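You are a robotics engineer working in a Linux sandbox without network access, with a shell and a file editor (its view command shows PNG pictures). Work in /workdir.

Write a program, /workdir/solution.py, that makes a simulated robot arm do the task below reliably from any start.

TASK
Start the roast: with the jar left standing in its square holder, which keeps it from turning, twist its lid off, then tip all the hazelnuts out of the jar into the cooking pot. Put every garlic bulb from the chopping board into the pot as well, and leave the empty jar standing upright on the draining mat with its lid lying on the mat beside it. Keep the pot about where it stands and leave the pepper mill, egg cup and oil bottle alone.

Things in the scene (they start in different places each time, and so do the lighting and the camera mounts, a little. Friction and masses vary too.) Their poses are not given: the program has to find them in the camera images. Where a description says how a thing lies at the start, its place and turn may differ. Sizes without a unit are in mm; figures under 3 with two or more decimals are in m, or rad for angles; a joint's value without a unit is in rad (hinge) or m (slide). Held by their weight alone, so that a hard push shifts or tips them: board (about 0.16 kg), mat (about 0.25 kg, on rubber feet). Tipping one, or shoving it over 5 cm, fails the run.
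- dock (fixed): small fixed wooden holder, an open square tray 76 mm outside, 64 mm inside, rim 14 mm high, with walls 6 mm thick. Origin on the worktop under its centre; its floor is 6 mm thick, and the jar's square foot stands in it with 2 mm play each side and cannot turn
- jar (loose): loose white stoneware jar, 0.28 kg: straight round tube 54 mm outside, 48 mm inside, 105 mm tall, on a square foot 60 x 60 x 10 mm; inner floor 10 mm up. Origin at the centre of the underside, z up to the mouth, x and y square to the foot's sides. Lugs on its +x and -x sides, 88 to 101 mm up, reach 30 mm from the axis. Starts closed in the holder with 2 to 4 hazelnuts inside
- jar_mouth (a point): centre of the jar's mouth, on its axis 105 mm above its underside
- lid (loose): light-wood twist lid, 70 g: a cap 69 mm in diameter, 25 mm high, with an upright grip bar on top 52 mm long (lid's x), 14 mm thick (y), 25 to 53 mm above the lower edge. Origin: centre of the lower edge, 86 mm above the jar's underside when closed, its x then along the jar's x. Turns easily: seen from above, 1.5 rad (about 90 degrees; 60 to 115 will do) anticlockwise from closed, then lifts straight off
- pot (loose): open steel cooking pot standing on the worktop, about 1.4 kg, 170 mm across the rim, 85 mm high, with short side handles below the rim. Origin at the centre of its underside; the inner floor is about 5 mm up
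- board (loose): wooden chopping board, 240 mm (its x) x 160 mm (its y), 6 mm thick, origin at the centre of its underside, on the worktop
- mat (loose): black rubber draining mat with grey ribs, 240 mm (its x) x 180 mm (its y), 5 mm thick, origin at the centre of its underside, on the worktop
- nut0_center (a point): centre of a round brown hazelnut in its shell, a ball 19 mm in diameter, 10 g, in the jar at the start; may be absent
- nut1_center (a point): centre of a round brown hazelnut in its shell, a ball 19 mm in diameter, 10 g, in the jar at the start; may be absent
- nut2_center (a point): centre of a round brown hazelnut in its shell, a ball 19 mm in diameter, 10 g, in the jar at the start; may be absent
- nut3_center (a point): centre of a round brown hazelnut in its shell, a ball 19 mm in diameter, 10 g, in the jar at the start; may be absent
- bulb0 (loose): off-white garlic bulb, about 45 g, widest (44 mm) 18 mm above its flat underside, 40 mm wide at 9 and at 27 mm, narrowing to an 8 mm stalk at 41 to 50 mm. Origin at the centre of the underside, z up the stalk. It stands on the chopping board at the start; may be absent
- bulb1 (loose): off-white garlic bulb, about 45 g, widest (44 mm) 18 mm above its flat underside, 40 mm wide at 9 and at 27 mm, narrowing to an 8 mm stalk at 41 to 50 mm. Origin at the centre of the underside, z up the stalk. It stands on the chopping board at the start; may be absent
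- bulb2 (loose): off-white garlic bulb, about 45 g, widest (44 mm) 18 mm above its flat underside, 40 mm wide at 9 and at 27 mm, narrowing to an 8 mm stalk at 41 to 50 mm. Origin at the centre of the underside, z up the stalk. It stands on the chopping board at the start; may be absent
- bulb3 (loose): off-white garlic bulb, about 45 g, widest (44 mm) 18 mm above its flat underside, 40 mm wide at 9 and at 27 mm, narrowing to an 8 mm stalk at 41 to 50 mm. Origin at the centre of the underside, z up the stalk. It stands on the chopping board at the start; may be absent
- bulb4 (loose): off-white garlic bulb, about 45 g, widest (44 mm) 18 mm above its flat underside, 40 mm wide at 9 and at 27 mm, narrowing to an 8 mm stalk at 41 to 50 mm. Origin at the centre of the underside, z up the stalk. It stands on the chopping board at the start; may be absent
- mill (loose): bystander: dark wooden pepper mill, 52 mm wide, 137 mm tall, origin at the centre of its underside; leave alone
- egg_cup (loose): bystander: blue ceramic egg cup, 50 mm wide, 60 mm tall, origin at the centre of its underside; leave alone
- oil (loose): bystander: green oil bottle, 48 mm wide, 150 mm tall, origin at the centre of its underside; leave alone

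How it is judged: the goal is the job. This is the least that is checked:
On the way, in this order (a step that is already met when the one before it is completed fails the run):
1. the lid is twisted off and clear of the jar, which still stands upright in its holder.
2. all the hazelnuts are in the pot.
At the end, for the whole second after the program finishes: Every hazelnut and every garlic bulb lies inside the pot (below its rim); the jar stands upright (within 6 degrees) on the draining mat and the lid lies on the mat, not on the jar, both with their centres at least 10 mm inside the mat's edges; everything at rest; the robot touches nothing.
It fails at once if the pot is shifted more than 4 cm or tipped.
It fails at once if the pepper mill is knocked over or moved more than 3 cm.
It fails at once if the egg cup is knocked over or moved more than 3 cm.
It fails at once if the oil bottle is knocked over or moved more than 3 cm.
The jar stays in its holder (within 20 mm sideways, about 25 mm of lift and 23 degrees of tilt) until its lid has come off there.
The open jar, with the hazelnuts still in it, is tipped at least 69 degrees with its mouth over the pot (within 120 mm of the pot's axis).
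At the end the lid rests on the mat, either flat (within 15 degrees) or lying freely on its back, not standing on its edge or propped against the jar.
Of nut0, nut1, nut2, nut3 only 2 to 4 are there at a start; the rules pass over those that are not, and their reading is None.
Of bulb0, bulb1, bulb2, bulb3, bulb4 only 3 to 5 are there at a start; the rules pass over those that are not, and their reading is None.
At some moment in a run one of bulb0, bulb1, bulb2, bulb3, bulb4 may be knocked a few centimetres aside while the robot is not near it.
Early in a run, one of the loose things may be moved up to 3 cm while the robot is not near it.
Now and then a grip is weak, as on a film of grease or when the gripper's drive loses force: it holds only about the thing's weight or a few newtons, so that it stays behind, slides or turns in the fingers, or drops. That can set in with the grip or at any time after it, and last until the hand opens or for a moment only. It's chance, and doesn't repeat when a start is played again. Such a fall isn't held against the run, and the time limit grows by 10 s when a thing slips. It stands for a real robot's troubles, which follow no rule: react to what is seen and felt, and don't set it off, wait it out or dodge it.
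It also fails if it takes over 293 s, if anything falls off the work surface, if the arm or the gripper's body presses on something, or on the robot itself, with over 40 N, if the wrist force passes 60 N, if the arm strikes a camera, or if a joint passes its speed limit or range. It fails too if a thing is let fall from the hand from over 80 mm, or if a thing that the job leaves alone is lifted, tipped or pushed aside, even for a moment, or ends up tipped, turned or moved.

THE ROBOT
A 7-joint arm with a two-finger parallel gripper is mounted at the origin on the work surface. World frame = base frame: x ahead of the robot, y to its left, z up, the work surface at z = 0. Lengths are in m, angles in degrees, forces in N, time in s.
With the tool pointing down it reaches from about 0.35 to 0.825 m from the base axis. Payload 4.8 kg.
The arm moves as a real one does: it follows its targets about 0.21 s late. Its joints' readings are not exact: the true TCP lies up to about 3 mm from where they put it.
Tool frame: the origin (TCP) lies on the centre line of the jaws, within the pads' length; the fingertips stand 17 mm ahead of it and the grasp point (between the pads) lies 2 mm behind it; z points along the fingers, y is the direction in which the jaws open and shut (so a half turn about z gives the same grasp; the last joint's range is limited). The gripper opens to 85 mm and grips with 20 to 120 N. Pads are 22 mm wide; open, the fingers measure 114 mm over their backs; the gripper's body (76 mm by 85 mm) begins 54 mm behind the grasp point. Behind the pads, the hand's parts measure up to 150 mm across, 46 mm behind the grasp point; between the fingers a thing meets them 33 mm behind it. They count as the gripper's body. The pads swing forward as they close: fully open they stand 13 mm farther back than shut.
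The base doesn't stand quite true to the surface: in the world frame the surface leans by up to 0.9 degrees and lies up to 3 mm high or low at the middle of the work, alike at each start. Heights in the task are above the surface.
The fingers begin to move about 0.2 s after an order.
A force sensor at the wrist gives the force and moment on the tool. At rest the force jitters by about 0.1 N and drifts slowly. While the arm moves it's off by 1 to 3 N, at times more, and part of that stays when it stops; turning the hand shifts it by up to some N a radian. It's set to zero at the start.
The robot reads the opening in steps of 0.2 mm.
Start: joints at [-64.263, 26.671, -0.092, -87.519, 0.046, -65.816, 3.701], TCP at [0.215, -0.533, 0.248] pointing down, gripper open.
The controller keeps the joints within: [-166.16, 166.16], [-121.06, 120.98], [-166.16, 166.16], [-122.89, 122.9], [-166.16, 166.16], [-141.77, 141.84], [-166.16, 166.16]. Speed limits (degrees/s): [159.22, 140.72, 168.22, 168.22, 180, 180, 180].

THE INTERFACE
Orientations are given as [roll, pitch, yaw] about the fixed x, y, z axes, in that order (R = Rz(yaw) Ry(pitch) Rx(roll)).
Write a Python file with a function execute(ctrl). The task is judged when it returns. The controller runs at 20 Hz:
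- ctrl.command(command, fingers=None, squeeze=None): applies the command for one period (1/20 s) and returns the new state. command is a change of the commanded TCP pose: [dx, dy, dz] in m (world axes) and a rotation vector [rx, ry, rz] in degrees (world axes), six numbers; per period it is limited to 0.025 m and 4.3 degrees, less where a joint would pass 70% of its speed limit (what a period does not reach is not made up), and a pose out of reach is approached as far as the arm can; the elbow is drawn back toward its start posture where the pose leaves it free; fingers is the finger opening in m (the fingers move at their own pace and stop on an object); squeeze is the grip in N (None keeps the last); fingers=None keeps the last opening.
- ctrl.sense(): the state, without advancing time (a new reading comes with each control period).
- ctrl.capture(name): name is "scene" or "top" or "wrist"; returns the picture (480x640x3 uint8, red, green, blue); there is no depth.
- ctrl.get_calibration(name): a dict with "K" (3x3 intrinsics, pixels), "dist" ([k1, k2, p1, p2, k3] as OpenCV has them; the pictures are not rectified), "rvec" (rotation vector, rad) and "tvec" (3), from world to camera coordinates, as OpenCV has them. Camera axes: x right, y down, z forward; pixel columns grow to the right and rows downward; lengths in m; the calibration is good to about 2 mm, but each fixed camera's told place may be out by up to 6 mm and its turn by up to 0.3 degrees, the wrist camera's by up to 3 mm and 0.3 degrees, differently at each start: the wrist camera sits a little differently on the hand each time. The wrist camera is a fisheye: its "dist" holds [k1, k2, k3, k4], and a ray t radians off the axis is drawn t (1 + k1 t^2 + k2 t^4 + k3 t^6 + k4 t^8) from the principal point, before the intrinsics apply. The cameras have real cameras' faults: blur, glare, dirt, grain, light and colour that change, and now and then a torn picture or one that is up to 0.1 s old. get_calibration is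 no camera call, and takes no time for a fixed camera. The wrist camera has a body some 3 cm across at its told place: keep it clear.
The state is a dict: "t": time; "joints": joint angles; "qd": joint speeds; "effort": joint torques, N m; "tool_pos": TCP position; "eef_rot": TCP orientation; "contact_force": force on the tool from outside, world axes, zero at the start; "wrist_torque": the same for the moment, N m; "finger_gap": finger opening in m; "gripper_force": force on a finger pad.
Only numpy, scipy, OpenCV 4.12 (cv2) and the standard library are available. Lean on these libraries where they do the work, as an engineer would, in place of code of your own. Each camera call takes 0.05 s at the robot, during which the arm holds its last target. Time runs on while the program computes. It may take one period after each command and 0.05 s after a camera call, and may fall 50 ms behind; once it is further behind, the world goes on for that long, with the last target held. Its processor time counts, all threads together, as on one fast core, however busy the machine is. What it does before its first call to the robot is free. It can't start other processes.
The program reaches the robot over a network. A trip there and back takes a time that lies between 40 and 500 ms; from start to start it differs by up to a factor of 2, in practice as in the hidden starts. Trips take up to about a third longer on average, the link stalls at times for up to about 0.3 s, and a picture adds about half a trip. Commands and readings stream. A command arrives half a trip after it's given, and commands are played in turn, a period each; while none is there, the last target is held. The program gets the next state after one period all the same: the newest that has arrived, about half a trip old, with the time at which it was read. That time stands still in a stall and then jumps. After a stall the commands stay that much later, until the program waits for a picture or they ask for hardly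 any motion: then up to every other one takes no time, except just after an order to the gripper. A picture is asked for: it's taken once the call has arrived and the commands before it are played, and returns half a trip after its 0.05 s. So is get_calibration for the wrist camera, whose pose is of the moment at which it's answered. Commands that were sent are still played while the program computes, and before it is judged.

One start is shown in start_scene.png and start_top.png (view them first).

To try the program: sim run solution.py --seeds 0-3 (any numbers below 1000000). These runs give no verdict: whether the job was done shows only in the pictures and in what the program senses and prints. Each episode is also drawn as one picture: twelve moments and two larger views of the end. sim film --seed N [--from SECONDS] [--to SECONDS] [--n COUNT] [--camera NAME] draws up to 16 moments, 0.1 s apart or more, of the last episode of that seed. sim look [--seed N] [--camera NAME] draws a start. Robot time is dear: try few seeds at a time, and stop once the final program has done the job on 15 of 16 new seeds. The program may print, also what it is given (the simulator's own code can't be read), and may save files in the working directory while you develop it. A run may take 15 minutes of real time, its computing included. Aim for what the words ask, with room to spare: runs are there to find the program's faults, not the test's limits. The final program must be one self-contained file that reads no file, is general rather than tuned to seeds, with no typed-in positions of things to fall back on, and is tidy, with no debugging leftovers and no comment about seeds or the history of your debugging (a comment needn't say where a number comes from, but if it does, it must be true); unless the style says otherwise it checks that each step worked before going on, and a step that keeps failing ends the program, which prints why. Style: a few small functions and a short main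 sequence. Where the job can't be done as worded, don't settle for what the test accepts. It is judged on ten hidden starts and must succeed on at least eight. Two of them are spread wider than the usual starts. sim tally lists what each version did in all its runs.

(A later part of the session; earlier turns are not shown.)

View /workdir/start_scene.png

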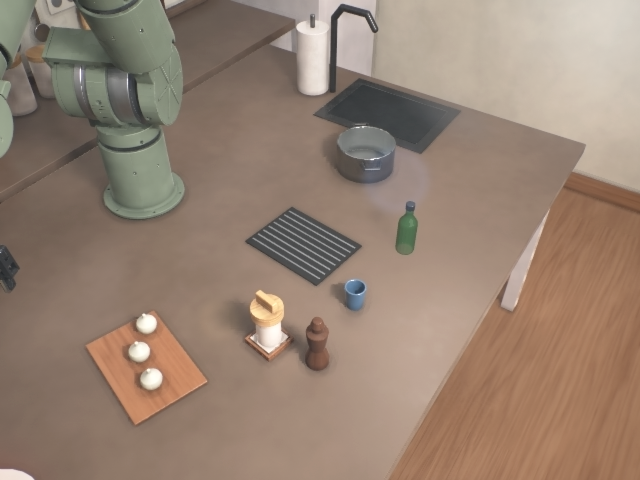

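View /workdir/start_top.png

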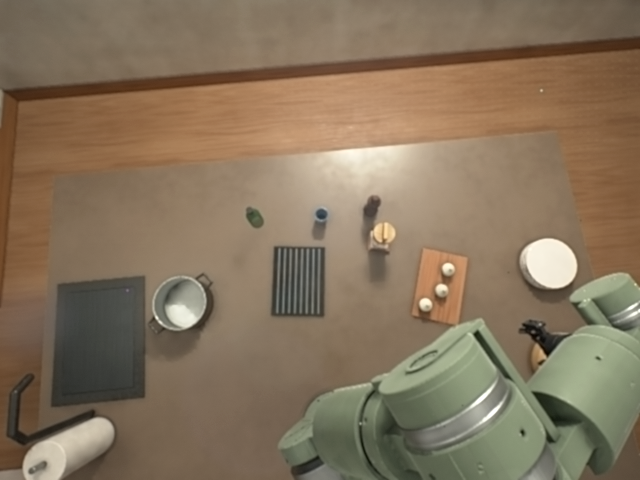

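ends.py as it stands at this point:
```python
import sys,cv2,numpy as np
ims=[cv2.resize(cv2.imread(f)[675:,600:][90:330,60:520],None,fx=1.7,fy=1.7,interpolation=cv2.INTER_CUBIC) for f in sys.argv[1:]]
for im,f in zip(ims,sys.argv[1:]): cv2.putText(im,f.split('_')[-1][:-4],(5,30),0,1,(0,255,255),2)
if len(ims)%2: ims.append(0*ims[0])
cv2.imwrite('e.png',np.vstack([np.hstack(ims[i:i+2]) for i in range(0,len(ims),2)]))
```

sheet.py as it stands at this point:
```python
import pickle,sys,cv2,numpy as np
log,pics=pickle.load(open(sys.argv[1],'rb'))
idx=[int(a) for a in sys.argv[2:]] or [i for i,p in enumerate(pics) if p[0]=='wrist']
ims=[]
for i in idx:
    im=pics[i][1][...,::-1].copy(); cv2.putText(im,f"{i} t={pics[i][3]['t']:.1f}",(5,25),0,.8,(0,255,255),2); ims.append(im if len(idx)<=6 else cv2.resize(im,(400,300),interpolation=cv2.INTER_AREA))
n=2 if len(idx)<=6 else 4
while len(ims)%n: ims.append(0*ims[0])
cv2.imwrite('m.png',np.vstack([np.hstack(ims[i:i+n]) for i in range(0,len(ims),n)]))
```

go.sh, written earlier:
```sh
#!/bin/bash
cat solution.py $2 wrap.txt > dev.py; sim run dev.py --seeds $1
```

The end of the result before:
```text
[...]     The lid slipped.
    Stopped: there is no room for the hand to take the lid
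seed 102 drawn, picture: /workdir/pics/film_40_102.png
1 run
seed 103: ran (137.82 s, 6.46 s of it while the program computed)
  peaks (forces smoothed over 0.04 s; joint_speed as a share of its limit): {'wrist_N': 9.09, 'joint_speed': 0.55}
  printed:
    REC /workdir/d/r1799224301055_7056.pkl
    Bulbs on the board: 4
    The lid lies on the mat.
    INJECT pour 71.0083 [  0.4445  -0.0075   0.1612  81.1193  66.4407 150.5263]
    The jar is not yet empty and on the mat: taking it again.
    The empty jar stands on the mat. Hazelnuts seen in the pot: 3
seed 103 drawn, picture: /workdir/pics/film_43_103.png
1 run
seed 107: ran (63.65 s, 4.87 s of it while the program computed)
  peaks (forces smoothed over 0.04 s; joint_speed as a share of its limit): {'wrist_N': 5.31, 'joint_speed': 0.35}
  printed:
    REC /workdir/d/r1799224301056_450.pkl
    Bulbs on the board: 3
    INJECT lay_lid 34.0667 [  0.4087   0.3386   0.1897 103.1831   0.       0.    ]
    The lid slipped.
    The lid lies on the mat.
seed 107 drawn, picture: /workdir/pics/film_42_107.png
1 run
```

```bash
cd /workdir; python3 ends.py pics/film_41_101.png pics/film_42_107.png pics/film_43_103.png
(cat solution.py; cat <<'E'
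_jg=jar_grip; _n=[0]
def jar_grip(k):
    _n[0]+=1; j=k.things["jar"]
    return np.r_[j.at+0.08*UP,bearing(j.at)+30,0,0] if _n[0]==1 else _jg(k)
def add_garlic(k): pass
E
cat wrap.txt) > injE.py; sim run injE.py --seeds 106 > outiE.txt 2>&1 &
sim run solution.py --seeds 200-202; wait; cat outiE.txt
```

View /workdir/e.png

```text
seed 200: ran (153.75 s, 5.88 s of it while the program computed)
  peaks (forces smoothed over 0.04 s; joint_speed as a share of its limit): {'wrist_N': 23.58, 'joint_speed': 0.51}
  printed:
    Bulbs on the board: 3
    The lid lies on the mat.
    The empty jar stands on the mat. Hazelnuts seen in the pot: 4
    Bulbs put in the pot: 3
seed 201: ran (147.16 s, 5.28 s of it while the program computed)
  peaks (forces smoothed over 0.04 s; joint_speed as a share of its limit): {'wrist_N': 25.6, 'joint_speed': 0.45}
  printed:
    Bulbs on the board: 3
    The lid lies on the mat.
    The empty jar stands on the mat. Hazelnuts seen in the pot: 4
    Bulbs put in the pot: 3
seed 202: ran (156.69 s, 5.94 s of it while the program computed)
  peaks (forces smoothed over 0.04 s; joint_speed as a share of its limit): {'wrist_N': 20.43, 'joint_speed': 0.48}
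  printed:
    Bulbs on the board: 3
    The lid lies on the mat.
    The empty jar stands on the mat. Hazelnuts seen in the pot: 2
    Bulbs put in the pot: 3
seed 200 drawn, picture: /workdir/pics/film_47_200.png
seed 201 drawn, picture: /workdir/pics/film_47_201.png
seed 202 drawn, picture: /workdir/pics/film_47_202.png
3 run
seed 106: ran (119.27 s, 5.87 s of it while the program computed)
  peaks (forces smoothed over 0.04 s; joint_speed as a share of its limit): {'wrist_N': 11.59, 'joint_speed': 0.43}
  printed:
    REC /workdir/d/r1799224669905_6758.pkl
    Bulbs on the board: 3
    The lid lies on the mat.
    The jar is not yet empty and on the mat: taking it again.
    The empty jar stands on the mat. Hazelnuts seen in the pot: 4
seed 106 drawn, picture: /workdir/pics/film_44_106.png
1 run
```

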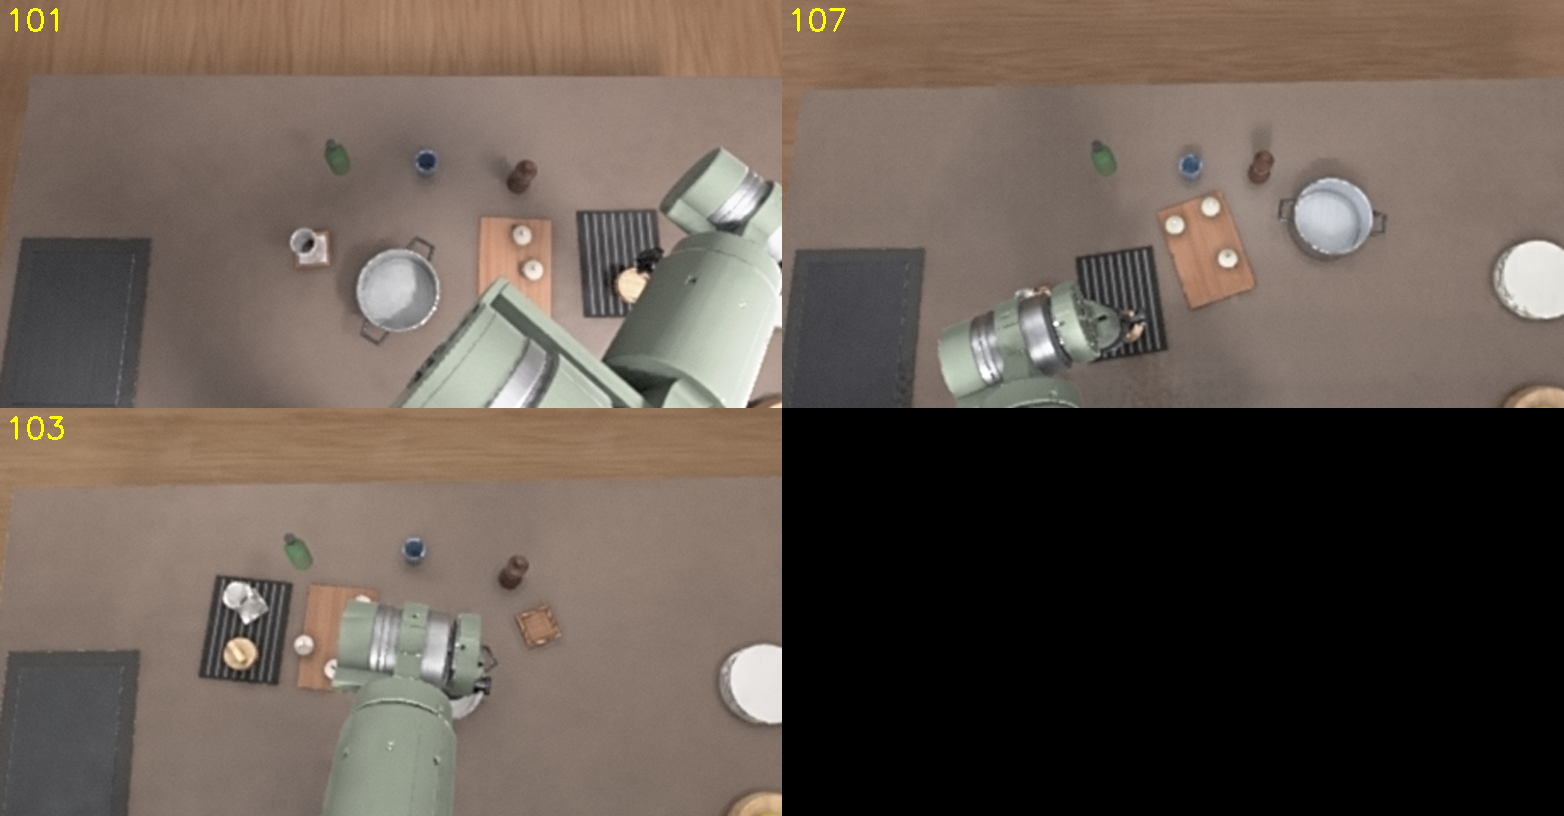

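```bash
cd /workdir; md5sum solution.py; sim run solution.py --seeds 203-206 | tee f2.txt | grep -v "drawn\|printed"; python3 ends.py pics/film_*_20[0-6].png
```

View /workdir/e.png

```text
a3e4fcdb33a7c00fcee9ea241a2c1cfd  solution.py
seed 203: ran (105.14 s, 7.6 s of it while the program computed)
  peaks (forces smoothed over 0.04 s; joint_speed as a share of its limit): {'wrist_N': 5.49, 'joint_speed': 0.55}
    Bulbs on the board: 3
    The lid lies on the mat.
    Stopped: the jar is not to be seen standing upright
seed 204: ran (153.59 s, 5.03 s of it while the program computed)
  peaks (forces smoothed over 0.04 s; joint_speed as a share of its limit): {'wrist_N': 23.22, 'joint_speed': 0.47}
    Bulbs on the board: 3
    The lid lies on the mat.
    The empty jar stands on the mat. Hazelnuts seen in the pot: 4
    Bulbs put in the pot: 3
seed 205: ran (182.99 s, 5.33 s of it while the program computed)
  peaks (forces smoothed over 0.04 s; joint_speed as a share of its limit): {'wrist_N': 26.46, 'joint_speed': 0.51}
    Bulbs on the board: 4
    The lid lies on the mat.
    The empty jar stands on the mat. Hazelnuts seen in the pot: 2
    Bulbs put in the pot: 4
seed 206: ran (157.92 s, 5.61 s of it while the program computed)
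  peaks (forces smoothed over 0.04 s; joint_speed as a share of its limit): {'wrist_N': 17.44, 'joint_speed': 0.5}
    Bulbs on the board: 3
    The lid lies on the mat.
    The empty jar stands on the mat. Hazelnuts seen in the pot: 4
    Bulbs put in the pot: 3
4 run
```

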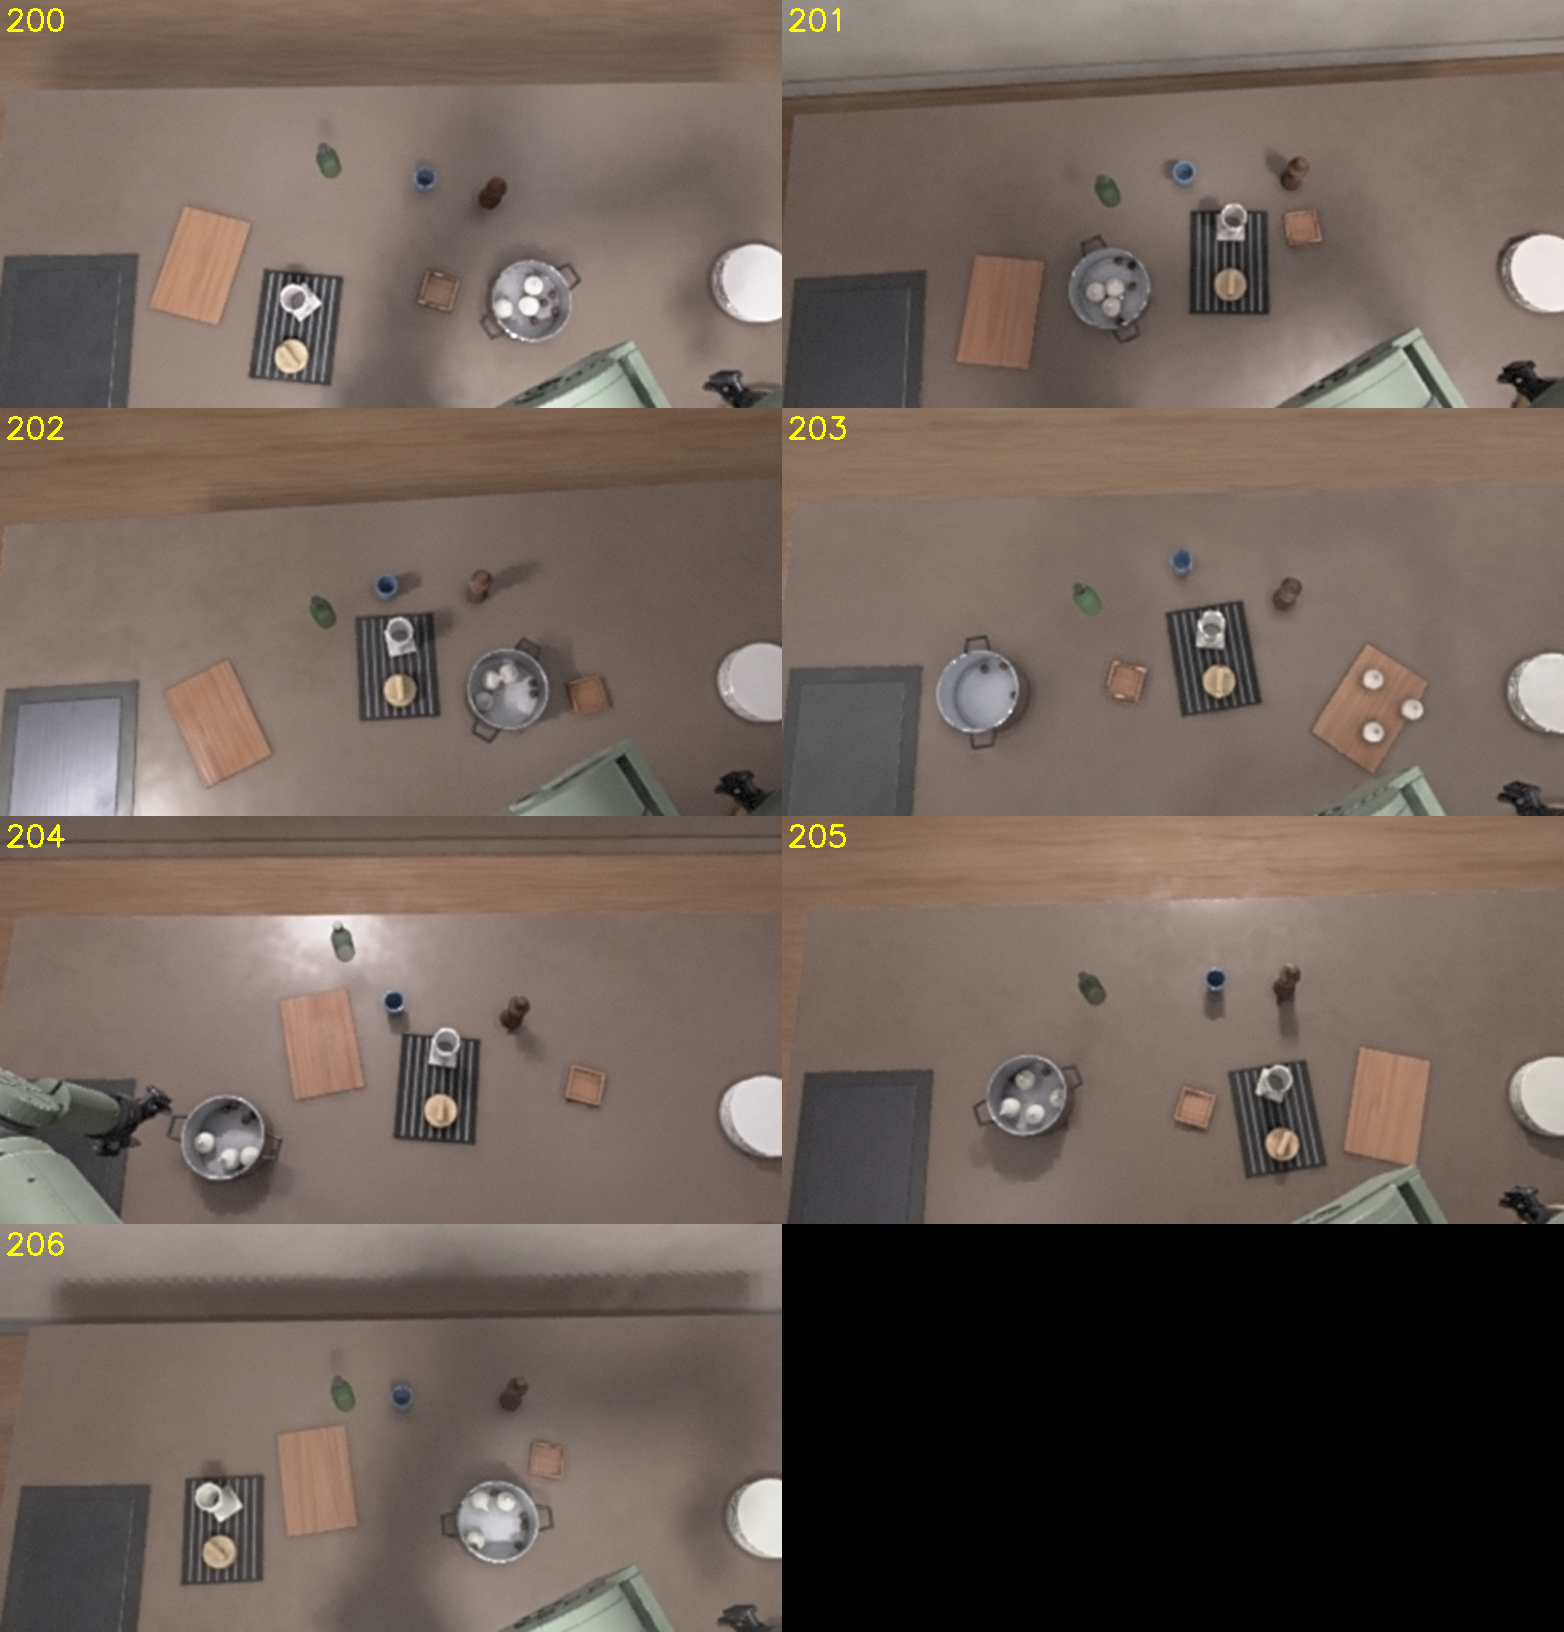

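```bash
cd /workdir; echo 'def add_garlic(k): pass' > sk.txt; ./go.sh 203 sk.txt | tee o.txt; f=$(grep -o '/workdir/d/.*pkl' o.txt); python3 sheet.py $f
```

View /workdir/m.png

```text
seed 203: ran (105.57 s, 8.03 s of it while the program computed)
  peaks (forces smoothed over 0.04 s; joint_speed as a share of its limit): {'wrist_N': 5.53, 'joint_speed': 0.55}
  printed:
    REC /workdir/d/r1799225415765_1587.pkl
    Bulbs on the board: 3
    The lid lies on the mat.
    Stopped: the jar is not to be seen standing upright
seed 203 drawn, picture: /workdir/pics/film_52_203.png
1 run
```

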